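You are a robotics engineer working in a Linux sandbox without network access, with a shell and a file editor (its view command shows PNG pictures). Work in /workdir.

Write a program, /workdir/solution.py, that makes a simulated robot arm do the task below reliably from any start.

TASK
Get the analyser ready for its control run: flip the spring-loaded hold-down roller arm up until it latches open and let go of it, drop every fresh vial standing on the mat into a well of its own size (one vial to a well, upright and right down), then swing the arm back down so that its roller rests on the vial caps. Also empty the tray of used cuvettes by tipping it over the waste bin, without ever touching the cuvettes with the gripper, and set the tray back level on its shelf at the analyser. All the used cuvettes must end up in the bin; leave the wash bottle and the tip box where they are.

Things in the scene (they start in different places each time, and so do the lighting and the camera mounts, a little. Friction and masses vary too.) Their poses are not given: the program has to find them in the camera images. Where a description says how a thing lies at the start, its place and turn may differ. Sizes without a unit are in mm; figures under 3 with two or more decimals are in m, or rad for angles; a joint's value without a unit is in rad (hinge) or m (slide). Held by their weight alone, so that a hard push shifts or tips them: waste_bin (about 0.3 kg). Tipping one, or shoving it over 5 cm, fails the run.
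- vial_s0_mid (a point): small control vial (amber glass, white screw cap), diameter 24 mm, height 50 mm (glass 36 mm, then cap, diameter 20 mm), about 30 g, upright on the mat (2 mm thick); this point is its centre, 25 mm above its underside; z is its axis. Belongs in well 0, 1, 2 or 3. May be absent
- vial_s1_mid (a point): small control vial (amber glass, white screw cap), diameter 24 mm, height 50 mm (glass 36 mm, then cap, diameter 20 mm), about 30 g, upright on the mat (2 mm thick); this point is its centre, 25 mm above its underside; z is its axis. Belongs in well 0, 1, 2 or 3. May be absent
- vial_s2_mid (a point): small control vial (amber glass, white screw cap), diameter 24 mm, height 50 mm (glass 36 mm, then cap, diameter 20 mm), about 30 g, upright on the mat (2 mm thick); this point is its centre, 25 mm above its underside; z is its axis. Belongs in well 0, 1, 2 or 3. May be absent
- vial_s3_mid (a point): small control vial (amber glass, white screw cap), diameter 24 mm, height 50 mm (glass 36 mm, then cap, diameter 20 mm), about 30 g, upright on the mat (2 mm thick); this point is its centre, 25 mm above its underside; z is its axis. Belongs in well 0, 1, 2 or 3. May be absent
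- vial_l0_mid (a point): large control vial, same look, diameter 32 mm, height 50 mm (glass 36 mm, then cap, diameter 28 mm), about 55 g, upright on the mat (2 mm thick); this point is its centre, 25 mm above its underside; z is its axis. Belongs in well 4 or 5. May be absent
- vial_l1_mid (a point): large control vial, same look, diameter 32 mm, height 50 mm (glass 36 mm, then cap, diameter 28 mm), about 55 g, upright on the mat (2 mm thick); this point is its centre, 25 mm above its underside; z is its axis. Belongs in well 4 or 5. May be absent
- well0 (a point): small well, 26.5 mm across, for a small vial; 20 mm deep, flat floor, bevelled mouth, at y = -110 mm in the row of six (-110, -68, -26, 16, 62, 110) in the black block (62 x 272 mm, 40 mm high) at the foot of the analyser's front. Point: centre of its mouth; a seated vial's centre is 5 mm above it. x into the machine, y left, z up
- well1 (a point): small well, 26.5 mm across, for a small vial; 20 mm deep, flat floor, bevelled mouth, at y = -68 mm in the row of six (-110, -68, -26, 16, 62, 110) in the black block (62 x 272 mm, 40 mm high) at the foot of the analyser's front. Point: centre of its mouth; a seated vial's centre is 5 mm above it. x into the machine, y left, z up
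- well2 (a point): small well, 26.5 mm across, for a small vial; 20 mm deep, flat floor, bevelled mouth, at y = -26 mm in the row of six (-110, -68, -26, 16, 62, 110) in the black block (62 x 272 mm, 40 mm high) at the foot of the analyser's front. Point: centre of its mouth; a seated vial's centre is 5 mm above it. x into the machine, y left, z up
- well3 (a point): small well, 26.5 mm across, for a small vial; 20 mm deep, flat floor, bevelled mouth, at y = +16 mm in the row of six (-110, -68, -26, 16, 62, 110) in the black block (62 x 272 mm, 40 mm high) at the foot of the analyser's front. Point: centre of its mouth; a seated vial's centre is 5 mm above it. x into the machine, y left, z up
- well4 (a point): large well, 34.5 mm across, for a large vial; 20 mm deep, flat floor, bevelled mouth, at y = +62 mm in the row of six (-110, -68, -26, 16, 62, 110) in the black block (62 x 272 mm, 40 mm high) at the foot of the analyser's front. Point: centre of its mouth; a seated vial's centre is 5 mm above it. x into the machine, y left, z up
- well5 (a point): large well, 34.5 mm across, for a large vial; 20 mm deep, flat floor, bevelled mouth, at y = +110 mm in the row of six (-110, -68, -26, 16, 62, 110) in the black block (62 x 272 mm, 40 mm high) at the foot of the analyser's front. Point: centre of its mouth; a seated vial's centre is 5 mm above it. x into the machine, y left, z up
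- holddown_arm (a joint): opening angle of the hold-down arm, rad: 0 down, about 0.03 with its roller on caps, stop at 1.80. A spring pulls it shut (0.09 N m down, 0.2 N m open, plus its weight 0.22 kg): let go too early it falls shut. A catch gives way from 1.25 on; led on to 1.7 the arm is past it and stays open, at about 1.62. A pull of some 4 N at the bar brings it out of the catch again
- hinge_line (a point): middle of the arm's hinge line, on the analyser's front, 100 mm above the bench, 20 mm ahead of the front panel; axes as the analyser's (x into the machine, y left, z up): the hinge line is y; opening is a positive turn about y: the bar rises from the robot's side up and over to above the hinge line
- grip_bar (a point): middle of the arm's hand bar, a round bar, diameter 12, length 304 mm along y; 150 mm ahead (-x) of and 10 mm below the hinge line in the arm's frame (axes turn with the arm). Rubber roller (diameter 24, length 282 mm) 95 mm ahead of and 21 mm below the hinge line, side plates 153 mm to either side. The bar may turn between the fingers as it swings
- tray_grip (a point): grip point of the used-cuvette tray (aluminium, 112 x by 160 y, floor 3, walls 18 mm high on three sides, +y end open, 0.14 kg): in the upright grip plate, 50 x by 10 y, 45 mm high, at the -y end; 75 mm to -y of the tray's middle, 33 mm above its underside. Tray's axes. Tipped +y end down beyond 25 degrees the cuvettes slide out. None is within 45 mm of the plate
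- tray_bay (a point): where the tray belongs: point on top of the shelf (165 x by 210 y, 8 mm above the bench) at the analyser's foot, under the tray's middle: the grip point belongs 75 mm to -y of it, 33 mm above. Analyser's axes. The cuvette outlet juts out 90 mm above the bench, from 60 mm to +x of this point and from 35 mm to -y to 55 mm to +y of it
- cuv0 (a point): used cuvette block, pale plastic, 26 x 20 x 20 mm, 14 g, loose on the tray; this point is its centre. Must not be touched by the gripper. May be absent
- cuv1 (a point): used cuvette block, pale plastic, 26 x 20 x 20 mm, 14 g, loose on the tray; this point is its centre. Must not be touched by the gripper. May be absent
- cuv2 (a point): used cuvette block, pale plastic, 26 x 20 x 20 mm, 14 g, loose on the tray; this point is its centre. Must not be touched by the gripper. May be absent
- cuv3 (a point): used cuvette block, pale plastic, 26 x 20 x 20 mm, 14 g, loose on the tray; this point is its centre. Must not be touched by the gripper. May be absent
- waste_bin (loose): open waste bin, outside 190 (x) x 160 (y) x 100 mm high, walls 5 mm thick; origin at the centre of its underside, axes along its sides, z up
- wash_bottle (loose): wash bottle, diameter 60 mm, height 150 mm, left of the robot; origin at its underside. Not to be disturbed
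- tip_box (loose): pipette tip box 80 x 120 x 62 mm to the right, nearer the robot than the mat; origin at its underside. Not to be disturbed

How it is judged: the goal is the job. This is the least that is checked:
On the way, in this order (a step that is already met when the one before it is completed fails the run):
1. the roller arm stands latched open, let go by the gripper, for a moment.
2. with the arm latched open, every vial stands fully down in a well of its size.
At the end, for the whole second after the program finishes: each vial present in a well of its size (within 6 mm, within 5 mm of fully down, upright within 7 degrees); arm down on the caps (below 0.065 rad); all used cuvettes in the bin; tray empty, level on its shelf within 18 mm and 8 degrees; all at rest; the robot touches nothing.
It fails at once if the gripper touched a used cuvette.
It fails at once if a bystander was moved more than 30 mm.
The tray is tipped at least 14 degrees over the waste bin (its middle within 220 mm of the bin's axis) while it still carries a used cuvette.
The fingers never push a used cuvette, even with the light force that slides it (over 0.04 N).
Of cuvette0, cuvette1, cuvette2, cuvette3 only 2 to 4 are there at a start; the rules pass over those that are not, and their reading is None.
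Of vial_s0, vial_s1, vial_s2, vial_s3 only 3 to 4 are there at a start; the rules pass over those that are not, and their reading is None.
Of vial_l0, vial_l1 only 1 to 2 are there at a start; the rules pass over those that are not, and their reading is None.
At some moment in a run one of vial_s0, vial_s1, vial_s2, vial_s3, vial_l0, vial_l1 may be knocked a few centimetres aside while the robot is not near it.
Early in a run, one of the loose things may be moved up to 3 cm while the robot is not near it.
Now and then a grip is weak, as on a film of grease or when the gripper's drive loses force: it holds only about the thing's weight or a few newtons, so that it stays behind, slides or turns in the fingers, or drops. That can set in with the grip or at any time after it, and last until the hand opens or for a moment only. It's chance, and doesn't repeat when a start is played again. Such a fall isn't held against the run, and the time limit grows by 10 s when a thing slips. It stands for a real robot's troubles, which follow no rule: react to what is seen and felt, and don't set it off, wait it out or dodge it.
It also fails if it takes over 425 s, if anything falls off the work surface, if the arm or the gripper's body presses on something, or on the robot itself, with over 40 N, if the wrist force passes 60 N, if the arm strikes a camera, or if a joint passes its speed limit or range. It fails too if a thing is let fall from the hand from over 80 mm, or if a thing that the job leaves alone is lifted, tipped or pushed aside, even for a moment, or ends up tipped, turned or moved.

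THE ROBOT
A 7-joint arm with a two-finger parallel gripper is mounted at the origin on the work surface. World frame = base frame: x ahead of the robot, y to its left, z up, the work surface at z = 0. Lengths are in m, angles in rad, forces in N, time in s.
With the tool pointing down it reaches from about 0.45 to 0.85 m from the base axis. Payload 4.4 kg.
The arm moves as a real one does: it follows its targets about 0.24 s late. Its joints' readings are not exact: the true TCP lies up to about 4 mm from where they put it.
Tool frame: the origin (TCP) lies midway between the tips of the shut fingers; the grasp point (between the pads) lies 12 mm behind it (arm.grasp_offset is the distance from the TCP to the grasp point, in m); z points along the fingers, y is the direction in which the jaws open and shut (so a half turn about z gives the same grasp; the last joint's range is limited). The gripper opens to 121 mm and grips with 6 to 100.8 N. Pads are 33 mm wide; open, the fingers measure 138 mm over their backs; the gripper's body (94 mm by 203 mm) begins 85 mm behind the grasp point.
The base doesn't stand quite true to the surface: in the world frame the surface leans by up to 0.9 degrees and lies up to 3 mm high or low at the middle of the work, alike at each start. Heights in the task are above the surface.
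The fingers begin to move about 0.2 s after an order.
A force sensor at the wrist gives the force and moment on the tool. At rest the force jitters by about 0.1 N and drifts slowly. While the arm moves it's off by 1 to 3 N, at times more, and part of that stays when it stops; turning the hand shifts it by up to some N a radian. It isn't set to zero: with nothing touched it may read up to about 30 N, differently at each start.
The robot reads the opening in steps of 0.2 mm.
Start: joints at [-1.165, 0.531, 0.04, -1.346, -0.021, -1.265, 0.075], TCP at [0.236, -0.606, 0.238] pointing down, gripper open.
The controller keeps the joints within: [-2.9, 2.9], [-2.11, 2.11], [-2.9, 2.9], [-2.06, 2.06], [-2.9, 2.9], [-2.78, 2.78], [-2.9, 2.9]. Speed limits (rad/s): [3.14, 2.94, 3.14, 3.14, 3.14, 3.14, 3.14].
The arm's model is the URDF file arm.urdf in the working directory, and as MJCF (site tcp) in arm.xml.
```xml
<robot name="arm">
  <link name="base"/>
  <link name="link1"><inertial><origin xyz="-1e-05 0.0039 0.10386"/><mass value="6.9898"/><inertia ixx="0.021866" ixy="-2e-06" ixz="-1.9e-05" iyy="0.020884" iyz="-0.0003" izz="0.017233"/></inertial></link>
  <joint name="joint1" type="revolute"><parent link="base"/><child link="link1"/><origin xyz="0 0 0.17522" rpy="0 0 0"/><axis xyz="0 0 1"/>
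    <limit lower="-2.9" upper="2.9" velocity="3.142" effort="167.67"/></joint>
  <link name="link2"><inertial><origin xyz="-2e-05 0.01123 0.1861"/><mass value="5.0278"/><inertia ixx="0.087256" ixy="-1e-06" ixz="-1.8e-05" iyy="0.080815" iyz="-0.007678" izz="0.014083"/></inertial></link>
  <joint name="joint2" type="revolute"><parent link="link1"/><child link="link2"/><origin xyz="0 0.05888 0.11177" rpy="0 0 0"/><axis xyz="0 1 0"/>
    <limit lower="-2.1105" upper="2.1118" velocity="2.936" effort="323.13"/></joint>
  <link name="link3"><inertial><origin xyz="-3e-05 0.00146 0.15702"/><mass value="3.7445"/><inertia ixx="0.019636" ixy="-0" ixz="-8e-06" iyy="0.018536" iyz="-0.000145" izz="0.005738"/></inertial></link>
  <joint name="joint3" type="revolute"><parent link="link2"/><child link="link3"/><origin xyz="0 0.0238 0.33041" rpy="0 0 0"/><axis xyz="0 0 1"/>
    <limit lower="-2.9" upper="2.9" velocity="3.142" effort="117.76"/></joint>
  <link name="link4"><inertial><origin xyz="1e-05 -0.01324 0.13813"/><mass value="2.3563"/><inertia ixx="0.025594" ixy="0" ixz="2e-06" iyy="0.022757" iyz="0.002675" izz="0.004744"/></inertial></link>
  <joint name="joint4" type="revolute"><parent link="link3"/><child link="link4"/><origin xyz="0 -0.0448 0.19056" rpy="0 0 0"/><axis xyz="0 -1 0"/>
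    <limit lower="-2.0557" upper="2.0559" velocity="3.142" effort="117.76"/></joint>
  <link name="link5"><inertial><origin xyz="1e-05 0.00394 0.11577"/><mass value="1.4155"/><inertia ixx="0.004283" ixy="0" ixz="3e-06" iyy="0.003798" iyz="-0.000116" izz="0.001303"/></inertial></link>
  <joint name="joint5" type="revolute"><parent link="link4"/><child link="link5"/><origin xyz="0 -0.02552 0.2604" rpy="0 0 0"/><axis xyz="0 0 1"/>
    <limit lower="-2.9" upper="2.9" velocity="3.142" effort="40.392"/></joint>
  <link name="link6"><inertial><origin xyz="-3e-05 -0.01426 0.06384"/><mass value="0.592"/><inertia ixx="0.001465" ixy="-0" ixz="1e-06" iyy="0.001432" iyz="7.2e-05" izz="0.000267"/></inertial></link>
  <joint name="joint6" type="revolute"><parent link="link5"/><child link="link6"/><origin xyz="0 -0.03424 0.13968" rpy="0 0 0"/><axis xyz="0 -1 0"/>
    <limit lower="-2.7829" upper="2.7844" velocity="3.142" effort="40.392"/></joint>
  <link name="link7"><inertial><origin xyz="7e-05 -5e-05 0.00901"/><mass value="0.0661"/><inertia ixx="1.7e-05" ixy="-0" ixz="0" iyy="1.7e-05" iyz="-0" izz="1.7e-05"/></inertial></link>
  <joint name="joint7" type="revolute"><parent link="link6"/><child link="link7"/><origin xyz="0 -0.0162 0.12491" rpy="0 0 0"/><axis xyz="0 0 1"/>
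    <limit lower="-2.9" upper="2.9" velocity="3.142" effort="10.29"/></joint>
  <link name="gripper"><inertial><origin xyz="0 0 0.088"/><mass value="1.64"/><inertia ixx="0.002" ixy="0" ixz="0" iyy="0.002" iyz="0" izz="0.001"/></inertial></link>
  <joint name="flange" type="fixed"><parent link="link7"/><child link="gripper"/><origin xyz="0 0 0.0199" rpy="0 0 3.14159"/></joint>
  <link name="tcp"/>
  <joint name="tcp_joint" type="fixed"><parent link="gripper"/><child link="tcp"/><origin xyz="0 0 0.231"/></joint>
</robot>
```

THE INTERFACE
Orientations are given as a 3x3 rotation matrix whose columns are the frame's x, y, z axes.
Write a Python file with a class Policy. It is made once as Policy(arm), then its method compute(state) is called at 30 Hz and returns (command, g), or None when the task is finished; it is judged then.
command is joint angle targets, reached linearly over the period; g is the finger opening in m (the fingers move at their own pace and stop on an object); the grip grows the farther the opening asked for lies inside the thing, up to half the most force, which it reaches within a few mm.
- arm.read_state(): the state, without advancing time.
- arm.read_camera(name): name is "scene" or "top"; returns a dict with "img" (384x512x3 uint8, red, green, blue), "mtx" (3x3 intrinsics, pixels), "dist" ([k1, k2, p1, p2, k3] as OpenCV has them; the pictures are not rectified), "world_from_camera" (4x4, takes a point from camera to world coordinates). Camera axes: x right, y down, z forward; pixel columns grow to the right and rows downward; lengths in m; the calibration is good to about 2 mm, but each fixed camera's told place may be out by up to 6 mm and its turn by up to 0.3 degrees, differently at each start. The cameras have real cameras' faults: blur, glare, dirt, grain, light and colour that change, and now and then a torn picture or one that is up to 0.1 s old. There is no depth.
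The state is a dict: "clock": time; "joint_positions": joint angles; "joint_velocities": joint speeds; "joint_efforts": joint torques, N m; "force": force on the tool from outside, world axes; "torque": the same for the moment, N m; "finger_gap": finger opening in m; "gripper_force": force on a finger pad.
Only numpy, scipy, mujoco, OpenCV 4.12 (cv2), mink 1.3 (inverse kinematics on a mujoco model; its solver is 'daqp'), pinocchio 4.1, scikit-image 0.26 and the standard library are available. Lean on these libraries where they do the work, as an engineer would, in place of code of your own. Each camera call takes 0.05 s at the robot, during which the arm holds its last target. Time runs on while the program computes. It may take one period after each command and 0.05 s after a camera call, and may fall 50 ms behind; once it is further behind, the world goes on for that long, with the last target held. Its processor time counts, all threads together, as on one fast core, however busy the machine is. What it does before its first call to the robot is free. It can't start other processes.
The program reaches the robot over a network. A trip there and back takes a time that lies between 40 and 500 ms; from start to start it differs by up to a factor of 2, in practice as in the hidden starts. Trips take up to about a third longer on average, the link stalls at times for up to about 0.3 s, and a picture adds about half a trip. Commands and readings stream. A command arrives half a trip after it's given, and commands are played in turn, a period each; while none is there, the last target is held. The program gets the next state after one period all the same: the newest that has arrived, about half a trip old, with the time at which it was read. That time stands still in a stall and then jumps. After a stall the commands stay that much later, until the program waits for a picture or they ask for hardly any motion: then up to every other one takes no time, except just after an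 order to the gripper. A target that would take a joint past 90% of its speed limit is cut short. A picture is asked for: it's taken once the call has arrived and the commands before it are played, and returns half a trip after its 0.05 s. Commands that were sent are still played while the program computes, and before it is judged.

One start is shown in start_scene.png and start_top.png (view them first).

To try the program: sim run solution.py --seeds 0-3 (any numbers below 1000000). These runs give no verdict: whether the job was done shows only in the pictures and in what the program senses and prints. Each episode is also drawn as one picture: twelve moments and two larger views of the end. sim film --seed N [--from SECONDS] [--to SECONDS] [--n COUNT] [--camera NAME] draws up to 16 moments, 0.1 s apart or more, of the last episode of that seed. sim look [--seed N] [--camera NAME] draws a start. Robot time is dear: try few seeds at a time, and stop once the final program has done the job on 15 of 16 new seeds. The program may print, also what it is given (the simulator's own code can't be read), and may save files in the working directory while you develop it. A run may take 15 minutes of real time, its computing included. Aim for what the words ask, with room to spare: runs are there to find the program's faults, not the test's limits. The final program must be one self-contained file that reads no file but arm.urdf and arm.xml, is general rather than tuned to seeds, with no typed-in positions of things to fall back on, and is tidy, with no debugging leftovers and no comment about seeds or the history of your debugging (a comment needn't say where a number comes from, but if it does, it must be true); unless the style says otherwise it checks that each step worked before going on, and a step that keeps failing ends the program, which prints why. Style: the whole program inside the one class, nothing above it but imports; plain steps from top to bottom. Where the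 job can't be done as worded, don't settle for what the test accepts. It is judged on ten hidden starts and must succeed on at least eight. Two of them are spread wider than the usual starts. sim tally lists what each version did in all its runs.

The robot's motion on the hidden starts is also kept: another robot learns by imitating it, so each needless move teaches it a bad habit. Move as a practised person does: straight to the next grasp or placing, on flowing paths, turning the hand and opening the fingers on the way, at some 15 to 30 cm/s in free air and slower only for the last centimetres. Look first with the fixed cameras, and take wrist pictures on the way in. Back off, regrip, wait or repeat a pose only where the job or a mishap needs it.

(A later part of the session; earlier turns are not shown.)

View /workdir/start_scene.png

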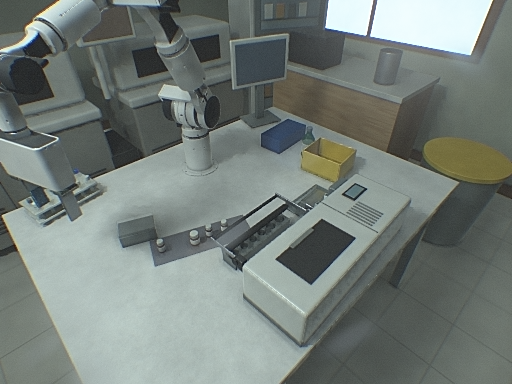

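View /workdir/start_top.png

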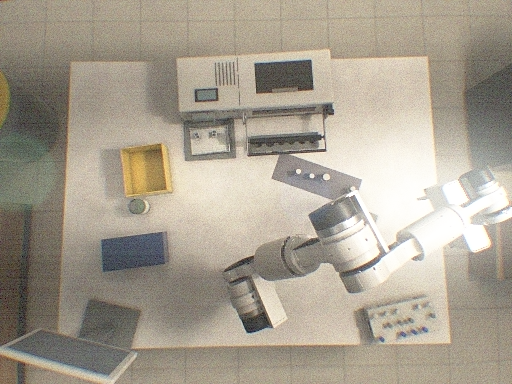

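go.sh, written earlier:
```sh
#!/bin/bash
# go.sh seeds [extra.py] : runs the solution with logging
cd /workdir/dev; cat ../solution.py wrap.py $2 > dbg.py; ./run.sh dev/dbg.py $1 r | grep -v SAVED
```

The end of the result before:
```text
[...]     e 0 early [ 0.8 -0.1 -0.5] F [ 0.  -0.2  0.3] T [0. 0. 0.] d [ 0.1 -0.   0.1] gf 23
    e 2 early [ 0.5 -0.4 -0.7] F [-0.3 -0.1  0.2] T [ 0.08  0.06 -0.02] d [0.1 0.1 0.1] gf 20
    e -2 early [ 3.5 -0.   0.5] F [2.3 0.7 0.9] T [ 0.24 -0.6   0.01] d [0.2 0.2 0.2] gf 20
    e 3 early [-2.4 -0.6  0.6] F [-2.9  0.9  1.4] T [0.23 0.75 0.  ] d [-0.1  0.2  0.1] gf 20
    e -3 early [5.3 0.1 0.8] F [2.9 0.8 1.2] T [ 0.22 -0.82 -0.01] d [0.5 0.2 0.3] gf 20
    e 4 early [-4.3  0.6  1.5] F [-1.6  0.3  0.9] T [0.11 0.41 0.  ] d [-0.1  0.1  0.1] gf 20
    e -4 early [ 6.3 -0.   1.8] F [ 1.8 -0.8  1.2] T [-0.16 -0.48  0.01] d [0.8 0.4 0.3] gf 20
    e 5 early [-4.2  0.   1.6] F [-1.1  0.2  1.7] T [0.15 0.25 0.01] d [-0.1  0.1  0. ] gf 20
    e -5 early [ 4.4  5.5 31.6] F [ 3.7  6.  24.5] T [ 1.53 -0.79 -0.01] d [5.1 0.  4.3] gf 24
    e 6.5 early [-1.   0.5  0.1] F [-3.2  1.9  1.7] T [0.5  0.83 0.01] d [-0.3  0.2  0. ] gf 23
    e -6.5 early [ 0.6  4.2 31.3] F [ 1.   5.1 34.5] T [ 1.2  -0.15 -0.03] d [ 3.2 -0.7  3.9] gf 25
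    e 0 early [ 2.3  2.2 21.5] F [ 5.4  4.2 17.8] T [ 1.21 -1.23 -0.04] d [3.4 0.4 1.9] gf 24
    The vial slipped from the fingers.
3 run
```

```bash
cd /workdir/dev && cat > t.py <<'E'
from off import *
from ed import Ed
with Ed() as e:
    e.rep('''    SQUEEZE, LIGHT_SQUEEZE = 0.001, 0.0006          # these grip with about 18 N and 11 N
''','''    SQUEEZE = 0.001                                 # grips with about 18 N
''')
    e.rep('self.grip(vial["size"], vial["size"] - self.LIGHT_SQUEEZE)','self.grip(vial["size"])')
    e.rep('LIGHT_SQUEEZE','SQUEEZE')
    a=e.s.index('        outcome = yield from self.seat_vial('); b=e.s.index('        del self.free_wells[well]\n        if self.vials:')
    e.s=e.s[:a]+'''        if not (yield from self.seat_vial(vial, well, lifted, unloaded)):
            self.vial_count = max(self.vial_count, self.loaded() + len(self.vials) + 1)
            if self.hand_is_empty():
                print("The vial slipped from the fingers.")
                return False
            # It may have slid up between the fingers, so they go lower to stand it on the mat again.
            print("The vial stuck on the rim of the well.")
            self.has_stuck = True
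            self.offset_cov = self.offset_cov + np.eye(3) * 0.002 ** 2
            yield from self.move((self.raised(self.hand, 0.05), self.BRISK), (lifted, self.FAST),
                                 (self.raised(lifted, -0.06), self.BRISK), (self.raised(lifted, -0.082), self.SLOW))
            yield from self.release(grasp[6])
            return False
        yield from self.release(vial["size"] + 0.006)
'''+e.s[b:]
    e.fn('seat_vial','''
    def seat_vial(self, vial, well, lifted, unloaded):
        """Carries the vial in the hand into a well; false if it slips or sticks."""
        tcp, axes = self.hand_frame(self.state["joint_positions"])
        place = vial["place"] - [np.polyval(self.CAP_SEEN_AT, vial["place"][1]), 0]
        in_hand = (place - tcp[:2]) @ axes[:2, 0]
        mouth = self.pose([self.ROW_X - in_hand, well, self.BLOCK_TOP + self.GRIP_HEIGHT], self.hand[6])
        way_in = [(lifted, self.BRISK), (self.raised(mouth, 0.034), self.FAST), (self.raised(mouth, 0.005), self.NEAR)]
        met_rim = False

        def watch():
            nonlocal met_rim
            height = self.hand_frame(self.state["joint_positions"])[0][2] - mouth[2]
            met_rim |= self.hand[2] < mouth[2] and -0.005 < height < 0.02 and self.state["force"][2] - unloaded[2] > 7
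            return self.hand_is_empty()

        def on_rim():
            return met_rim and self.state["force"][2] - unloaded[2] > 7

        def lower_to(depth):
            yield from self.move(*way_in, (self.raised(mouth, -depth), self.SLOW), until=watch)
            yield from self.hold(1.5, until=lambda: watch() or self.has_arrived())
            yield from self.hold(0.6, until=lambda: not on_rim())

        # Carried far sideways or seen only faintly, a vial can miss along x; it first feels for the mouth.
        if abs(well - place[1]) > 0.15 or not vial["sure"] or self.has_stuck:
            for _ in range(self.TRIES):
                yield from lower_to(0.004)
                if not on_rim():
                    break
                pressed = self.state["force"]
                yield from self.move((self.raised(mouth, 0.005), self.NEAR))
                yield from self.hold(0.7)
                push = (pressed - self.state["force"]) @ self.axes
                # The arm itself yields forwards under a load, which slants the push backwards a little.
                mouth[0] += 0.0028 * np.sign(push[0] + 0.13 * push[2])
                way_in = [(self.raised(mouth, 0.004), self.SLOW)]
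            else:
                return False
            way_in, met_rim = [], False
        yield from lower_to(0.016)
        if self.hand_is_empty() or on_rim():
            return False
        push = (self.state["force"] - unloaded) @ self.axes
        if abs(push[1]) > 3.5:
            wall = self.hand_frame(self.state["joint_positions"])[0][1]
            self.correct_hand([0, 1, 0], well - np.sign(push[1]) * 0.0013 - wall, 0.0005)
        return True
''')
    e.rep('''        self.free_wells = dict(self.WELLS)
''','''        self.free_wells = dict(self.WELLS)
        self.has_stuck = False                      # whether a vial has stuck on a well's rim
''')
P=policy()
for n in ['r42','r44','r100','r102','r36','r37','r30','r20','r21','r22','r23']:
    try: p,V,L=replay(P,n)
    except Exception: continue
    for v in V[3:]:
        if v['name']!='top' or v['rec']['arm_angle']<1 or p.hand_frame(v['joints'])[0][1]<.28: continue
        o=[]
        for well,size in p.WELLS.items():
            seat=np.array([p.ROW_X,well,.07]); m,_,q,w=p.fit_cap(v,seat,p.CAP_RADII[size],True)
            blk=p.sample(v['grey'],p.project(v,seat+np.array([[[-0.025, 0, -0.03], [0.026, 0.012, -0.03]]]))).min()
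            o.append('%s%.2f/%.1f/%.1f'%(' ' if well in v['rec']['wells'] else '*',q,np.linalg.norm(m-seat)*1e3,w/blk))
        print(n,*o)
E
python t.py; cat > miss.py <<'E'
Wrap=Policy
class Policy(Wrap):
    k=0
    def job(s):
        s.look_at_the_bench(); yield from s.open_arm(); yield from s.load_vials(); print(s.free_wells); yield from s.take_stock()
    def seat_vial(s,vial,well,*a):
        err,far=([(0,0),(.0055,1),(-.0055,1),(.004,1),(-.0035,1),(.003,0)]+[(0,0)]*9)[s.k]; s.k+=1
        v=dict(vial,place=vial['place']+[err,0],sure=vial['sure'] and not far); s.peak=0
        r=yield from super().seat_vial(v,well,*a)
        s.say('SEAT err %.1f far %d well %.0f'%(err*1e3,far,well*1e3),r,'hand',s.hand[:3]*1e3)
        return r
E
./go.sh 42,44,303 miss.py | grep -v -e drawn -e corr -e list;  cat > t.py <<'E'
from off import *
P=policy(); ims=[]
for n in ['r42','r44','r303']:
    p,V,L=replay(P,n); v=[v for v in V if v['name']=='top'][-1]
    ims.append(p.plan_view(v,v['img'],np.arange(0,-.3,-.0007),np.arange(.2,-.2,-.0007),.07))
save('m',np.hstack(ims).clip(0,255).astype(np.uint8))
E
python t.py
```

View /workdir/pics/m.png

```text
r44 *0.94/0.5/1.8 *0.13/4.3/1.2  0.01/1.6/0.5  0.00/0.1/0.6  0.08/4.3/0.6  0.00/0.1/0.7
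r44 *0.95/1.3/1.8 *0.98/0.8/1.7  0.93/0.6/1.9  0.00/0.1/0.6  0.13/4.8/0.6  0.00/0.4/0.7
r44 *0.95/1.4/1.8 *0.97/0.8/1.7 *0.93/0.6/1.9  0.00/0.8/0.6  0.04/5.5/0.6  0.00/0.7/0.7
r44 *0.95/1.4/1.8 *0.97/0.8/1.7 *0.93/0.6/1.9 *0.92/0.5/2.1 *0.98/0.3/2.1 *0.94/0.7/1.9
r36 *0.82/1.3/1.9  0.00/1.6/0.9 *0.74/1.3/1.5 *0.87/0.1/1.6 *0.77/1.1/1.7  0.00/0.1/0.8
r36 *0.80/1.3/1.8  0.00/1.4/0.8 *0.69/1.1/1.5 *0.88/0.3/1.7 *0.68/0.2/1.7  0.00/0.0/0.8
r37 *0.91/1.2/2.2 *0.90/1.1/2.0 *0.81/1.6/1.9 *0.95/1.1/2.3  0.01/2.6/0.8  0.07/0.7/0.8
r37 *0.90/1.2/2.1 *0.90/1.1/2.0 *0.82/1.6/1.9 *0.95/1.1/2.3  0.02/1.7/0.7  0.05/0.4/0.8
r37 *0.91/1.3/2.1 *0.89/1.0/1.9 *0.80/1.6/1.8 *0.96/1.1/2.3  0.03/2.0/0.7  0.06/2.6/0.9
r30 *0.92/0.1/1.9  0.14/4.4/0.6 *0.97/0.4/2.1 *0.97/0.4/1.8 *0.94/0.7/1.8  0.01/2.0/0.4
r20  0.20/4.1/0.7  0.23/3.0/0.7 *0.96/0.4/2.6  0.10/3.8/0.5  0.13/2.7/0.6  0.15/5.2/0.6
r21  0.09/3.2/0.4  0.10/3.4/0.5 *0.68/0.5/1.7  0.01/1.2/0.5  0.02/2.5/0.4  0.02/3.2/0.5
r21  0.11/3.4/0.4  0.11/3.4/0.5 *0.68/0.5/1.7  0.01/1.4/0.5  0.02/2.2/0.4  0.03/3.6/0.5
r21 *0.96/0.9/1.6  0.09/3.3/0.5 *0.68/0.5/1.7 *0.63/1.7/1.9 *0.96/1.1/1.9  0.03/3.9/0.5
r22 *0.91/1.0/2.0  0.00/0.8/0.5  0.00/0.0/0.5  0.00/1.4/0.6  0.00/0.5/0.7  0.00/1.0/0.7
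r23 *0.59/0.6/1.4  0.06/3.7/0.6  0.02/1.2/0.5  0.01/1.0/0.7  0.00/0.0/0.8  0.00/0.0/0.6
r23 *0.59/0.6/1.4  0.06/3.7/0.6 *0.75/1.2/1.7 *0.55/1.4/1.3 *0.50/1.8/1.1  0.00/0.0/0.6
r23 *0.58/0.6/1.4 *0.77/0.7/1.4 *0.75/1.2/1.7 *0.56/1.4/1.3 *0.50/1.8/1.1  0.00/0.0/0.6
seed 42: ran (70.23 s, 0.48 s of it while the program computed)
  peaks (forces smoothed over 0.04 s; joint_speed as a share of its limit): {'wrist_N': 31.76, 'joint_speed': 0.48}
  printed:
    7.3 release peak 17 F [-1.4 -0.3 -8.4] gap 11.5 f 27.3
    9.1 up True
    15.2 SEAT err 0.0 far 0 well 16 True hand [-94.69  16.    48.  ]
    15.2 release peak 2 F [ 0.2 -0.1 -0.6] gap 23.4 f 17.4
    30.4 SEAT err 5.5 far 1 well -26 True hand [-91.05 -26.    48.  ]
    30.4 release peak 21 F [ 0.5  0.9 -1.3] gap 23.4 f 18.2
    42.7 SEAT err -5.5 far 1 well -68 True hand [-93.88 -68.    48.  ]
    42.7 release peak 31 F [ 1.   0.8 -0.9] gap 23.4 f 17.7
    54.9 SEAT err 4.0 far 1 well -110 True hand [ -92.02 -110.     48.  ]
    54.9 release peak 18 F [ 1.8  0.7 -1.2] gap 23.4 f 18.3
    65.3 SEAT err -3.5 far 1 well 62 True hand [-92.57  62.    48.  ]
    65.3 release peak 23 F [ 0.4  1.2 -0.6] gap 31.4 f 19.3
    {0.11: 0.032}
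seed 44: ran (73.71 s, 0.39 s of it while the program computed)
  peaks (forces smoothed over 0.04 s; joint_speed as a share of its limit): {'wrist_N': 37.76, 'joint_speed': 0.44}
  printed:
    7.3 release peak 14 F [ -4.2  -1.8 -10.4] gap 11.5 f 28.0
    8.8 up True
    14.9 SEAT err 0.0 far 0 well 110 True hand [-94.87 110.    48.  ]
    14.9 release peak 3 F [ 0.   0.2 -1.1] gap 31.4 f 18.6
    29.7 SEAT err 5.5 far 1 well 62 True hand [-92.01  62.    48.  ]
    29.7 release peak 24 F [ 1.5  0.6 -0.4] gap 31.4 f 19.3
    41.4 SEAT err -5.5 far 1 well 16 True hand [-94.59  16.    48.  ]
    41.4 release peak 38 F [ 0.2  0.3 -0.7] gap 23.4 f 18.1
    53.0 SEAT err 4.0 far 1 well -26 True hand [-92.7 -26.   48. ]
    53.0 release peak 20 F [ 0.5  0.7 -0.7] gap 23.4 f 18.5
    62.3 SEAT err -3.5 far 1 well -68 True hand [-93.35 -68.    48.  ]
    62.3 release peak 32 F [ 1.2  0.5 -0.5] gap 23.4 f 18.0
    68.2 SEAT err 3.0 far 0 well -110 True hand [ -96.79 -110.     48.  ]
    68.2 release peak 26 F [10.2  2.1  2.9] gap 23.6 f 21.0
    {}
seed 303: ran (70.71 s, 0.39 s of it while the program computed)
  peaks (forces smoothed over 0.04 s; joint_speed as a share of its limit): {'wrist_N': 36.68, 'joint_speed': 0.48}
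  printed:
    7.4 release peak 23 F [  1.4  -0.3 -15.3] gap 11.7 f 28.5
    9.0 up True
    15.0 SEAT err 0.0 far 0 well 110 True hand [-94.8 110.   48. ]
    15.0 release peak 3 F [-0.   0.7 -1.3] gap 31.4 f 18.5
    29.8 SEAT err 5.5 far 1 well 16 True hand [-91.51  16.    48.  ]
    29.8 release peak 26 F [ 1.1  0.1 -0.3] gap 23.4 f 18.2
    41.6 SEAT err -5.5 far 1 well -26 True hand [-94.29 -26.    48.  ]
    41.6 release peak 37 F [ 0.5  0.2 -1.4] gap 23.4 f 18.1
    53.4 SEAT err 4.0 far 1 well -110 True hand [ -92.11 -110.     48.  ]
    53.4 release peak 22 F [ 1.9  0.4 -0.5] gap 23.4 f 18.5
    65.9 SEAT err -3.5 far 1 well 62 True hand [-95.63  62.    48.  ]
    65.9 release peak 34 F [ 0.2  0.5 -0.6] gap 31.4 f 19.5
    {-0.068: 0.024}
3 run
```

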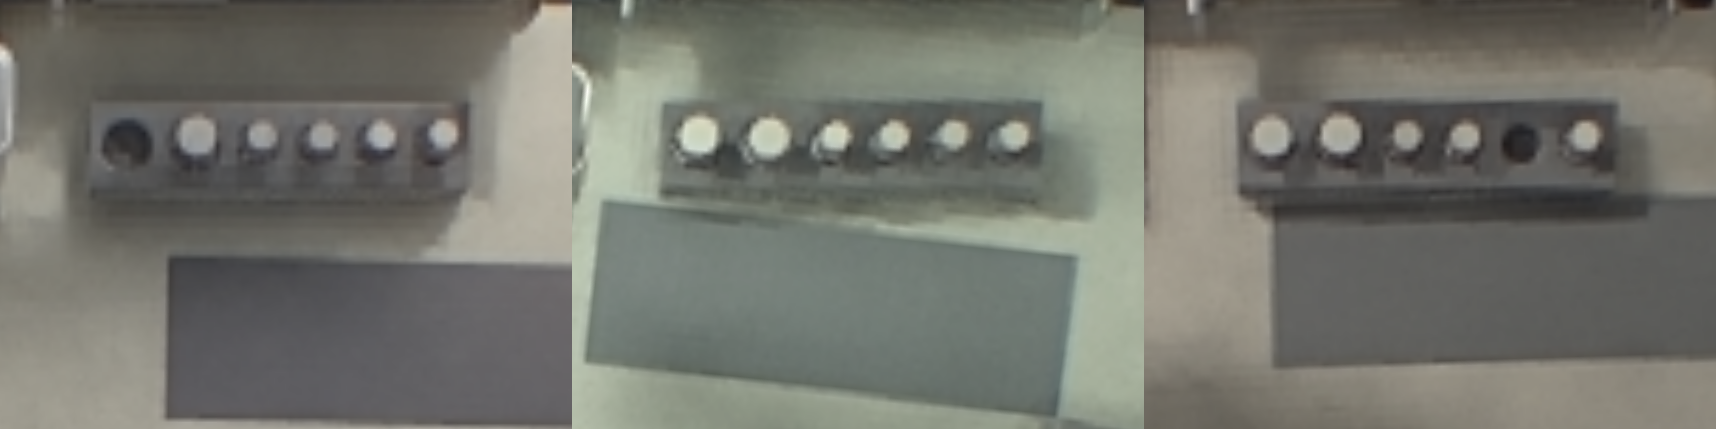

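```bash
cd /workdir/dev && cat > t.py <<'E'
from ed import Ed
with Ed() as e:
    e.rep("quality > 0.25 and white > block.min() and np.linalg.norm(middle - seat) < 0.0035","quality > 0.4 and white > block.min() and np.linalg.norm(middle - seat) < 0.0027")
    e.rep('''            for _ in range(self.TRIES):
                yield from lower_to(0.004)''','''            for _ in range(self.TRIES + 1):
                yield from lower_to(0.004)''')
E
python t.py; cd ..; awk 'length>120' solution.py; sed -n '/def load_a_vial/,/def vial_grasp/p;/def close_arm/,/def look_for/p' solution.py; md5sum solution.py; sim run solution.py --seeds 400-407 | grep -v drawn; python dev/ends.py 400 407; sim tally | tail -1
```

View /workdir/pics/m.png

```text
    def load_a_vial(self, way_out):
        """Moves the next vial into a well; false after a mishap."""
        vial = max(self.vials, key=lambda vial: (vial["just_seen"], vial["place"][1]))
        if not vial["just_seen"]:
            yield from self.move(*way_out, (self.pose([*vial["place"], 0.105], vial["size"] + 0.012), self.FAST))
            way_out = []
            if not self.shows_vial(self.picture("scene"), vial):
                print("A vial is not seen where it stood.")
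                return False

        # While the hand's offset across the jaws is unsure, it comes down a little to one side.
        unsure = self.offset_cov[1, 1] > 0.0009 ** 2
        grasp = self.vial_grasp(vial, aside=0.003 if unsure else 0)
        yield from self.move(*way_out, (self.raised(grasp, 0.055), self.FAST),
                             (self.raised(grasp, 0.02), self.BRISK), (grasp, self.NEAR))
        self.vials = [other for other in self.vials if other is not vial]
        unloaded = self.state["force"]
        if unsure:
            yield from self.feel_vial(vial)
        if not (yield from self.grip(vial["size"])):
            print("The fingers did not get hold of the vial.")
            self.phantoms.append(vial)
            yield from self.release(grasp[6])
            return False

        # The nearest well that leaves enough of them to the right for the other vials of this size.
        wells = [y for y, size in self.free_wells.items() if size == vial["size"]]
        others = sum(other["size"] == vial["size"] for other in self.vials)
        well = min(wells[:max(len(wells) - others, 1)], key=lambda y: abs(y - vial["place"][1]))
        lifted = self.raised(self.hand, 0.072)
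        if not (yield from self.seat_vial(vial, well, lifted, unloaded)):
            self.vial_count = max(self.vial_count, self.loaded() + len(self.vials) + 1)
            if self.hand_is_empty():
                print("The vial slipped from the fingers.")
                return False
            # It may have slid up between the fingers, so they go lower to stand it on the mat again.
            print("The vial stuck on the rim of the well.")
            self.has_stuck = True
            self.offset_cov = self.offset_cov + np.eye(3) * 0.002 ** 2
            yield from self.move((self.raised(self.hand, 0.05), self.BRISK), (lifted, self.FAST),
                                 (self.raised(lifted, -0.06), self.BRISK), (self.raised(lifted, -0.082), self.SLOW))
            yield from self.release(grasp[6])
            return False
        yield from self.release(vial["size"] + 0.006)
        del self.free_wells[well]
        if self.vials:
            top = self.picture("top")
            self.list_vials(top)
            if self.vial_is_missing():
                self.list_vials(top, self.picture("scene"))
        return True

    def seat_vial(self, vial, well, lifted, unloaded):
        """Carries the vial in the hand into a well; false if it slips or sticks."""
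        tcp, axes = self.hand_frame(self.state["joint_positions"])
        place = vial["place"] - [np.polyval(self.CAP_SEEN_AT, vial["place"][1]), 0]
        in_hand = (place - tcp[:2]) @ axes[:2, 0]
        mouth = self.pose([self.ROW_X - in_hand, well, self.BLOCK_TOP + self.GRIP_HEIGHT], self.hand[6])
        way_in = [(lifted, self.BRISK), (self.raised(mouth, 0.034), self.FAST), (self.raised(mouth, 0.005), self.NEAR)]
        met_rim = False

        def watch():
            nonlocal met_rim
            height = self.hand_frame(self.state["joint_positions"])[0][2] - mouth[2]
            met_rim |= self.hand[2] < mouth[2] and -0.005 < height < 0.02 and self.state["force"][2] - unloaded[2] > 7
            return self.hand_is_empty()

        def on_rim():
            return met_rim and self.state["force"][2] - unloaded[2] > 7

        def lower_to(depth):
            yield from self.move(*way_in, (self.raised(mouth, -depth), self.SLOW), until=watch)
            yield from self.hold(1.5, until=lambda: watch() or self.has_arrived())
            yield from self.hold(0.6, until=lambda: not on_rim())

        # Carried far sideways or seen only faintly, a vial can miss along x; it first feels for the mouth.
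        if abs(well - place[1]) > 0.15 or not vial["sure"] or self.has_stuck:
            for _ in range(self.TRIES + 1):
                yield from lower_to(0.004)
                if not on_rim():
                    break
                pressed = self.state["force"]
                yield from self.move((self.raised(mouth, 0.005), self.NEAR))
                yield from self.hold(0.7)
                push = (pressed - self.state["force"]) @ self.axes
                # The arm itself yields forwards under a load, which slants the push backwards a little.
                mouth[0] += 0.0028 * np.sign(push[0] + 0.13 * push[2])
                way_in = [(self.raised(mouth, 0.004), self.SLOW)]
            else:
                return False
            way_in, met_rim = [], False
        yield from lower_to(0.016)
        if self.hand_is_empty() or on_rim():
            return False
        push = (self.state["force"] - unloaded) @ self.axes
        if abs(push[1]) > 3.5:
            wall = self.hand_frame(self.state["joint_positions"])[0][1]
            self.correct_hand([0, 1, 0], well - np.sign(push[1]) * 0.0013 - wall, 0.0005)
        return True

    def vial_grasp(self, vial, aside):
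    def close_arm(self):
        """Pulls the arm out of its catch and lowers it onto the caps; returns the last top picture."""
        def at_bar(angle, gap):
            return self.pose(self.on_arm(self.BAR, angle) - [0, 0, 0.021], gap, yaw=-np.pi / 2)

        self.swivel = -0.3                          # takes the elbow out of the top camera's view of the bin
        x, y, z, yaw, _, _, gap, _ = self.hand
        way_up = [(self.pose([x - 0.01, y, max(z, 0.11)], gap, yaw=yaw), self.BRISK),
                  (self.pose([-0.11, y / 2, 0.18], self.BAR_OPENING, yaw=-0.2), self.FAST),
                  (self.pose([-0.06, 0, 0.28], self.BAR_OPENING, yaw=-1.3), self.FAST)]
        for _ in range(self.TRIES):
            start = at_bar(self.LATCHED, self.BAR_OPENING)
            yield from self.move(*way_up, (self.raised(start, 0.055), self.FAST), (start, self.NEAR))
            if (yield from self.grip(self.BAR_SIZE)):
                self.feel_bar(start[0])
                arc = [(at_bar(angle, self.hand[6]), self.BRISK if angle > 0.15 else self.SLOW)
                       for angle in np.linspace(self.LATCHED, self.ON_CAPS + 0.005, 30)]
                yield from self.move(*arc, until=self.hand_is_empty)
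            yield from self.release(self.BAR_OPENING)
            scene, top = self.picture("scene"), self.picture("top")
            if not self.arm_is_up(top):
                self.arm_angle = self.ON_CAPS
                if self.roller_rise(scene) > 0.004:
                    raise self.GiveUp("the roller stands too high: a vial is not right down in its well")
                return top
            print("The arm is still up; taking hold again.")
            way_up = [(self.raised(self.hand, 0.28 - self.hand[2]), self.BRISK)]
        raise self.GiveUp("the hold-down arm does not come down")

    def empty_tray(self, view):
        """Tips the tray over the bin and sets it back, until it is seen empty and in its bay."""
        view, waste_bin = self.look_for(self.find_bin, "the waste bin", view)
        self.swivel, full = 0.0, None
        for tries_left in range(self.TRIES, -1, -1):
            view, tray = self.look_for(self.find_tray, "the tray", view)
            contrast = self.cuvette_contrast(view, tray)
            empty = full is not None and contrast < 0.62 * full
            full = full or contrast
            if empty and np.linalg.norm(tray[:2] - self.BAY[:2]) < 0.012 and abs(tray[2]) < 0.1:
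                return
            if not tries_left:
                raise self.GiveUp("the tray does not get empty and back into its bay")
            yield from self.carry_tray(tray, [] if empty else self.pouring_poses(waste_bin))
            yield from self.release(self.TRAY_OPENING)
            clear = self.raised(self.hand, max(0.14 - self.hand[2], 0))
            yield from self.move((clear, self.FAST), (self.pose([-0.13, 0.06, 0.17], self.TRAY_OPENING), self.FAST))
            yield from self.hold(0.3)
            view = None

    def carry_tray(self, tray, pour):
        """Takes the tray by its plate, goes through the pouring poses and sets it down in its bay."""
        def way_up(place, yaw):
            # The tray is drawn out from under the cuvette outlet before it rises.
            steps = ((0, self.BAY[2]), (0, 0.022), (0.027, 0.055), (0.027, 0.135))
            return [self.tray_hold(place - [out, 0], height, yaw) for out, height in steps]

        def set_down(way):
            legs = zip(way, (self.SLOW, self.BRISK, self.FAST, self.FAST))
            return list(legs)[::-1]

        up, home = way_up(tray[:2], tray[2]), way_up(self.BAY[:2], 0)
        grasp = self.with_gap(up[0], self.TRAY_OPENING)
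        clear = self.raised(self.hand, max(0.13 - self.hand[2], 0))
        # The fingers pass the plate's top wide open, and close in before they are as low as the cuvettes.
        wide = self.with_gap(grasp, 0.054)
        yield from self.move((clear, self.BRISK), (self.raised(wide, 0.125), self.FAST),
                             (self.raised(wide, 0.04), self.FAST), (self.raised(wide, 0.017), self.NEAR),
                             (grasp, self.NEAR))
        if not (yield from self.grip(0.010, self.TRAY_SHUT)):
            print("The fingers did not get hold of the tray.")
            return
        if not pour:
            yield from self.move((up[1], self.NEAR), *set_down(home[:2]), until=self.hand_is_empty)
            return

        def weak_on_the_way_up():
            return self.state["gripper_force"] < 8 and up[0][2] + 0.003 < self.hand[2] < up[3][2]

        legs = zip(up[1:] + pour, (self.NEAR, self.BRISK, self.BRISK, self.FAST, self.NEAR, self.NEAR))
        yield from self.move(*legs, until=lambda: weak_on_the_way_up() or self.hand_is_empty())
        if weak_on_the_way_up() and not self.hand_is_empty():
            print("The grip on the tray went weak; setting it down to take it again.")
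            yield from self.move(*set_down([pose for pose in up if pose[2] < self.hand[2]]), until=self.hand_is_empty)
            return
        yield from self.hold(0.5, until=self.hand_is_empty)
        yield from self.move((pour[1], self.FAST), (pour[0], self.FAST), *set_down(home), until=self.hand_is_empty)
        if self.hand_is_empty():
            print("The tray slipped from the fingers.")

    def pouring_poses(self, waste_bin):
        """The tray dipping its open end into the bin as it tips, turned and swivelled as the arm's reach asks."""
        middle, bin_axes = waste_bin[:2], self.turned(waste_bin[2])[:2, :2]
        back, choices = np.linspace(0, 0.16, 81)[:, None], []
        for yaw in np.arange(0, 0.65, 0.1):
            across, ahead = self.turned(yaw)[:2, :2].T
            lip = middle + 0.018 * ahead
            poses = [self.tray_hold(lip, 0.16, yaw, lip=True)]
            for tilt in (0.4, 0.8):
                # Its lower edges keep 12 mm inside the bin's walls, or 12 mm above its rim.
                edges = np.array([lip + side * across - back * np.cos(tilt) * ahead for side in (-0.056, 0.056)])
                outside = (abs((edges - middle) @ bin_axes) > [0.078, 0.063]).any(axis=(0, 2))
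                height = max(0.112 - back[outside].min() * np.sin(tilt), 0.058)
                poses.append(self.tray_hold(lip, height, yaw, tilt, lip=True))
            wrists = [pose[:3] + Rotation.from_euler("ZXY", pose[3:6]).apply([0, 0, 0.376]) for pose in poses]
            reach = np.linalg.norm(self.origin + wrists @ self.axes.T - [0, 0, 0.287], axis=1)
            if reach.min() > 0.42 and reach.max() < 0.87:
                swivel = np.interp(reach.min(), [0.42, 0.455, 0.474, 0.51], [1.0, 0.55, 0.37, 0])
                choices.append([np.r_[pose[:7], swivel] for pose in poses])
        if not choices:
            raise self.GiveUp("the waste bin is out of reach")
        return min(choices, key=lambda poses: poses[0][3] + poses[0][7])

    def look_for(self, find, what, view):
9e9a68469a75d59b0551721a78281fd4  solution.py
seed 400: ran (53.7 s, 0.68 s of it while the program computed)
  peaks (forces smoothed over 0.04 s; joint_speed as a share of its limit): {'wrist_N': 16.01, 'joint_speed': 0.53}
  printed:
    Done.
seed 401: ran (60.24 s, 0.73 s of it while the program computed)
  peaks (forces smoothed over 0.04 s; joint_speed as a share of its limit): {'wrist_N': 20.18, 'joint_speed': 0.51}
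  printed:
    Done.
seed 402: ran (58.28 s, 0.58 s of it while the program computed)
  peaks (forces smoothed over 0.04 s; joint_speed as a share of its limit): {'wrist_N': 15.59, 'joint_speed': 0.61}
  printed:
    Done.
seed 403: ran (71.29 s, 0.69 s of it while the program computed)
  peaks (forces smoothed over 0.04 s; joint_speed as a share of its limit): {'wrist_N': 17.53, 'joint_speed': 0.63}
  printed:
    Done.
seed 404: ran (65.98 s, 0.85 s of it while the program computed)
  peaks (forces smoothed over 0.04 s; joint_speed as a share of its limit): {'wrist_N': 14.0, 'joint_speed': 0.58}
  printed:
    Done.
seed 405: ran (66.57 s, 1.02 s of it while the program computed)
  peaks (forces smoothed over 0.04 s; joint_speed as a share of its limit): {'wrist_N': 17.05, 'joint_speed': 0.5}
  printed:
    Done.
seed 406: ran (61.53 s, 0.81 s of it while the program computed)
  peaks (forces smoothed over 0.04 s; joint_speed as a share of its limit): {'wrist_N': 15.52, 'joint_speed': 0.66}
  printed:
    Done.
seed 407: ran (60.58 s, 0.78 s of it while the program computed)
  peaks (forces smoothed over 0.04 s; joint_speed as a share of its limit): {'wrist_N': 15.28, 'joint_speed': 0.51}
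  printed:
    Done.
8 run
version 25, solution.py as it stands: 8 runs, on seeds 400-407; peak wrist force 20 N, highest fall 48 mm, largest shift of a thing to be left alone 0 mm
```

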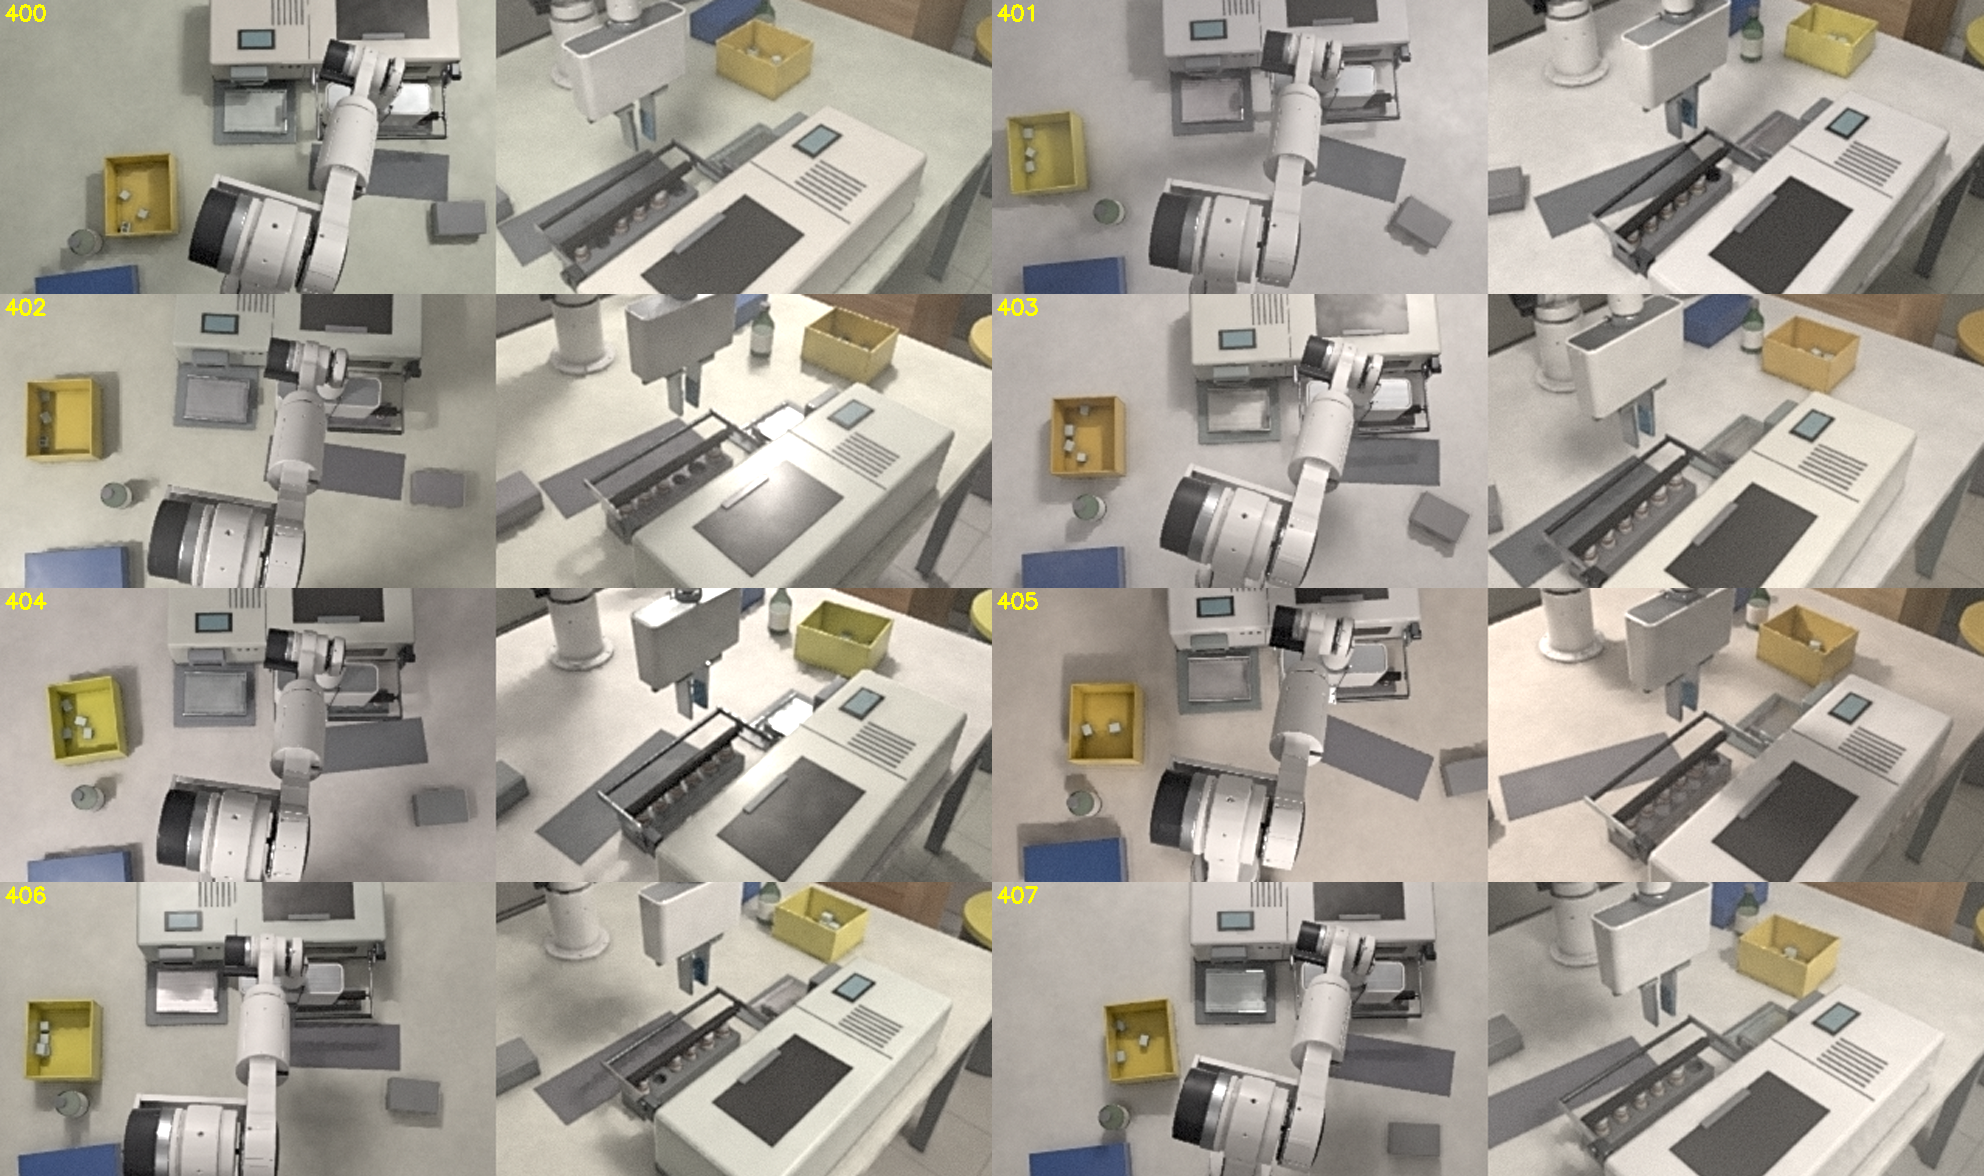

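```bash
cd /workdir; sim run solution.py --seeds 408-415 | grep -v drawn; python dev/ends.py 408 415; sim tally | tail -9; md5sum solution.py
```

View /workdir/pics/m.png

```text
seed 408: ran (68.53 s, 1.21 s of it while the program computed)
  peaks (forces smoothed over 0.04 s; joint_speed as a share of its limit): {'wrist_N': 22.52, 'joint_speed': 0.57}
  printed:
    Done.
seed 409: ran (70.64 s, 1.07 s of it while the program computed)
  peaks (forces smoothed over 0.04 s; joint_speed as a share of its limit): {'wrist_N': 13.95, 'joint_speed': 0.55}
  printed:
    Done.
seed 410: ran (68.92 s, 0.82 s of it while the program computed)
  peaks (forces smoothed over 0.04 s; joint_speed as a share of its limit): {'wrist_N': 22.32, 'joint_speed': 0.57}
  printed:
    Done.
seed 411: ran (67.61 s, 0.92 s of it while the program computed)
  peaks (forces smoothed over 0.04 s; joint_speed as a share of its limit): {'wrist_N': 19.16, 'joint_speed': 0.58}
  printed:
    Done.
seed 412: ran (58.08 s, 0.65 s of it while the program computed)
  peaks (forces smoothed over 0.04 s; joint_speed as a share of its limit): {'wrist_N': 34.19, 'joint_speed': 0.65}
  printed:
    Done.
seed 413: ran (59.39 s, 0.92 s of it while the program computed)
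  peaks (forces smoothed over 0.04 s; joint_speed as a share of its limit): {'wrist_N': 22.93, 'joint_speed': 0.5}
  printed:
    Done.
seed 414: ran (62.37 s, 0.78 s of it while the program computed)
  peaks (forces smoothed over 0.04 s; joint_speed as a share of its limit): {'wrist_N': 15.33, 'joint_speed': 0.46}
  printed:
    Done.
seed 415: ran (71.78 s, 0.74 s of it while the program computed)
  peaks (forces smoothed over 0.04 s; joint_speed as a share of its limit): {'wrist_N': 19.56, 'joint_speed': 0.65}
  printed:
    Done.
8 run
version 17, dev/dbg.py: 4 runs, on seeds 41,44,100,102; peak wrist force 20 N, highest fall 86 mm, largest shift of a thing to be left alone 0 mm
version 18, solution.py: 16 runs, on seeds 200-215; peak wrist force 28 N, highest fall 94 mm, largest shift of a thing to be left alone 0 mm
version 19, solution.py: 4 runs, on seeds 300-303; peak wrist force 39 N, highest fall 56 mm, largest shift of a thing to be left alone 0 mm
version 20, dev/dbg.py: 1 runs, on seeds 303; peak wrist force 61 N, highest fall 1 mm, largest shift of a thing to be left alone 0 mm
version 21, dev/dbg.py: 2 runs, on seeds 42,303; peak wrist force 22 N, highest fall 23 mm, largest shift of a thing to be left alone 0 mm
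version 22, dev/dbg.py: 2 runs, on seeds 42,44; peak wrist force 25 N, highest fall 4 mm, largest shift of a thing to be left alone 0 mm
version 23, dev/dbg.py: 3 runs, on seeds 33,42,303; peak wrist force 37 N, highest fall 0 mm, largest shift of a thing to be left alone 0 mm
version 24, dev/dbg.py: 3 runs, on seeds 42,44,303; peak wrist force 38 N, highest fall 2 mm, largest shift of a thing to be left alone 0 mm
version 25, solution.py as it stands: 16 runs, on seeds 400-415; peak wrist force 34 N, highest fall 48 mm, largest shift of a thing to be left alone 0 mm
9e9a68469a75d59b0551721a78281fd4  solution.py
```

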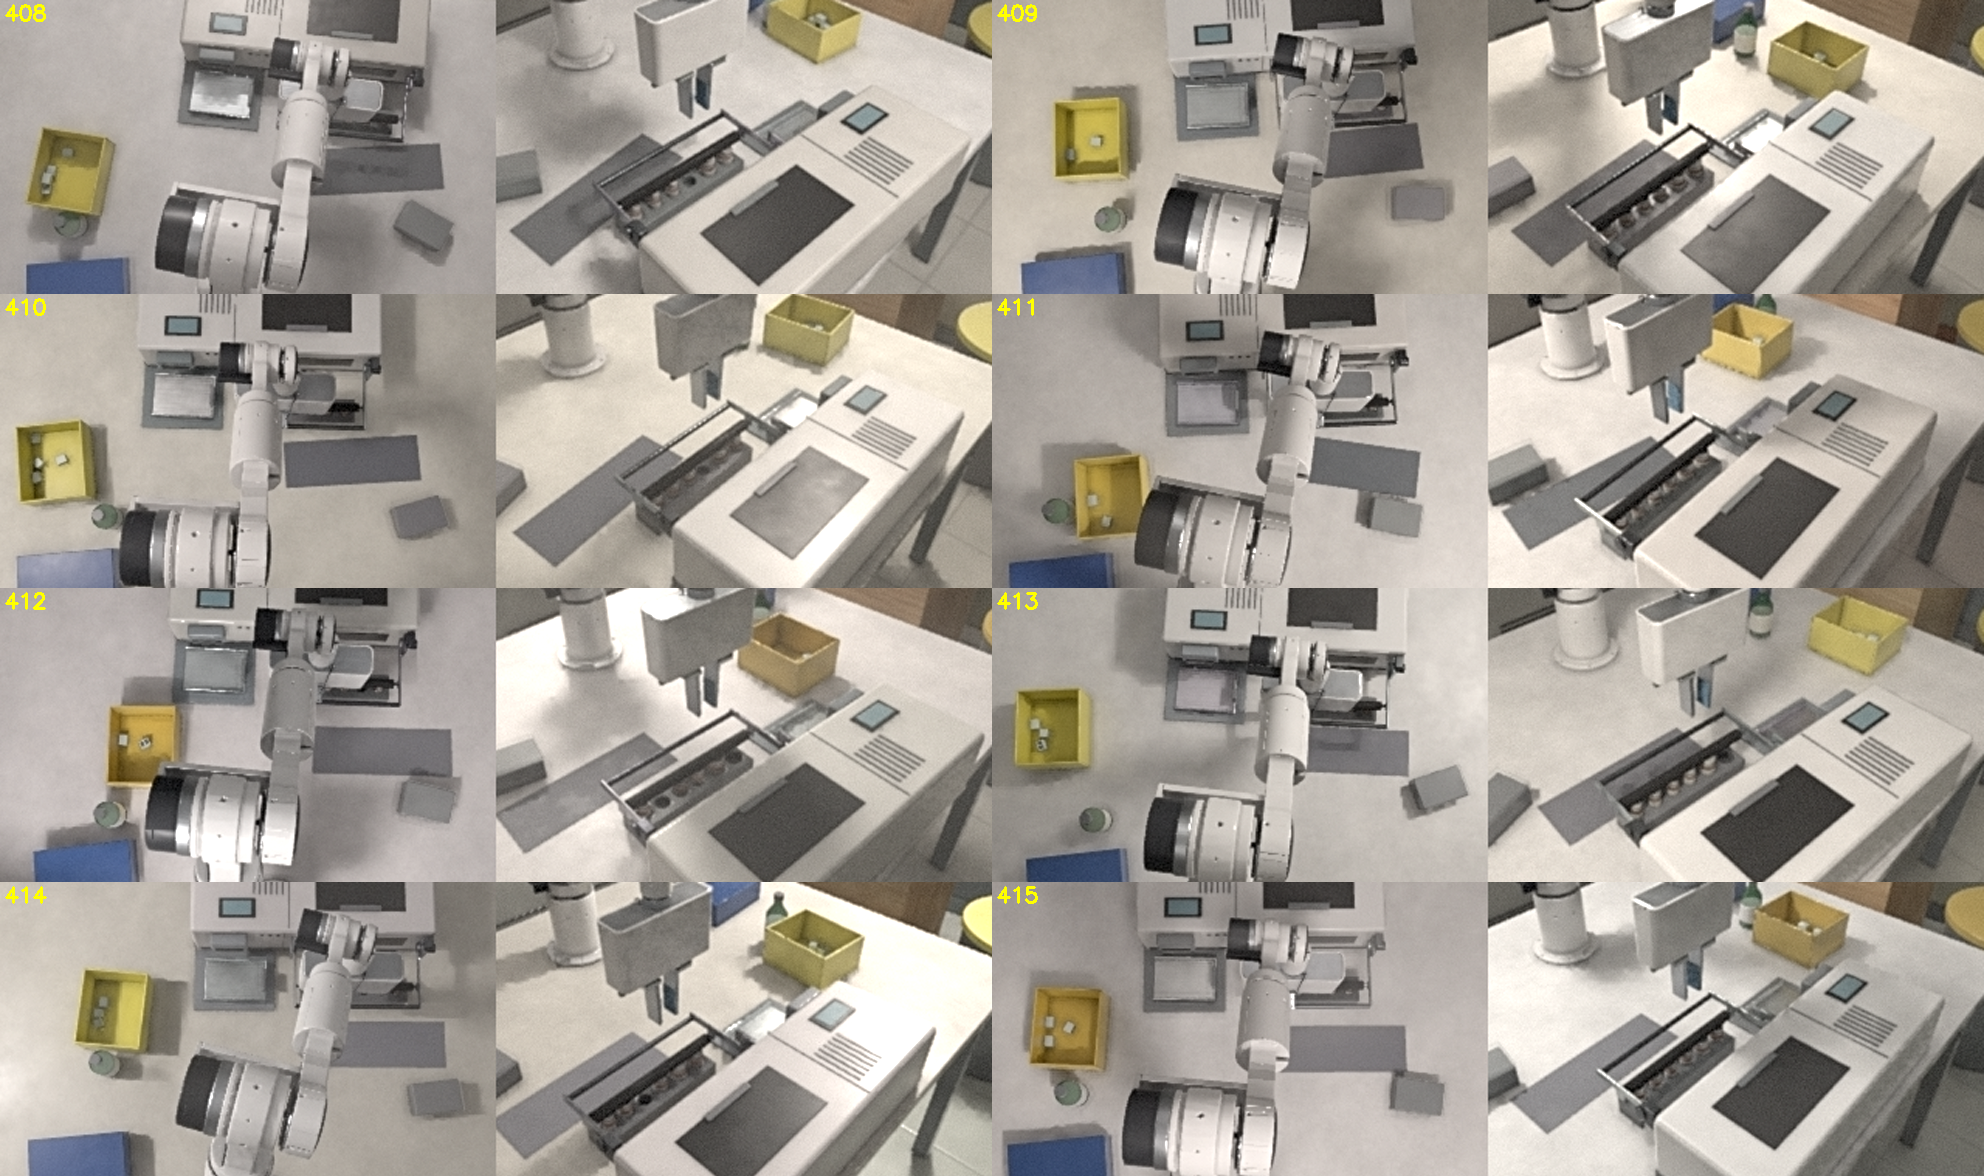

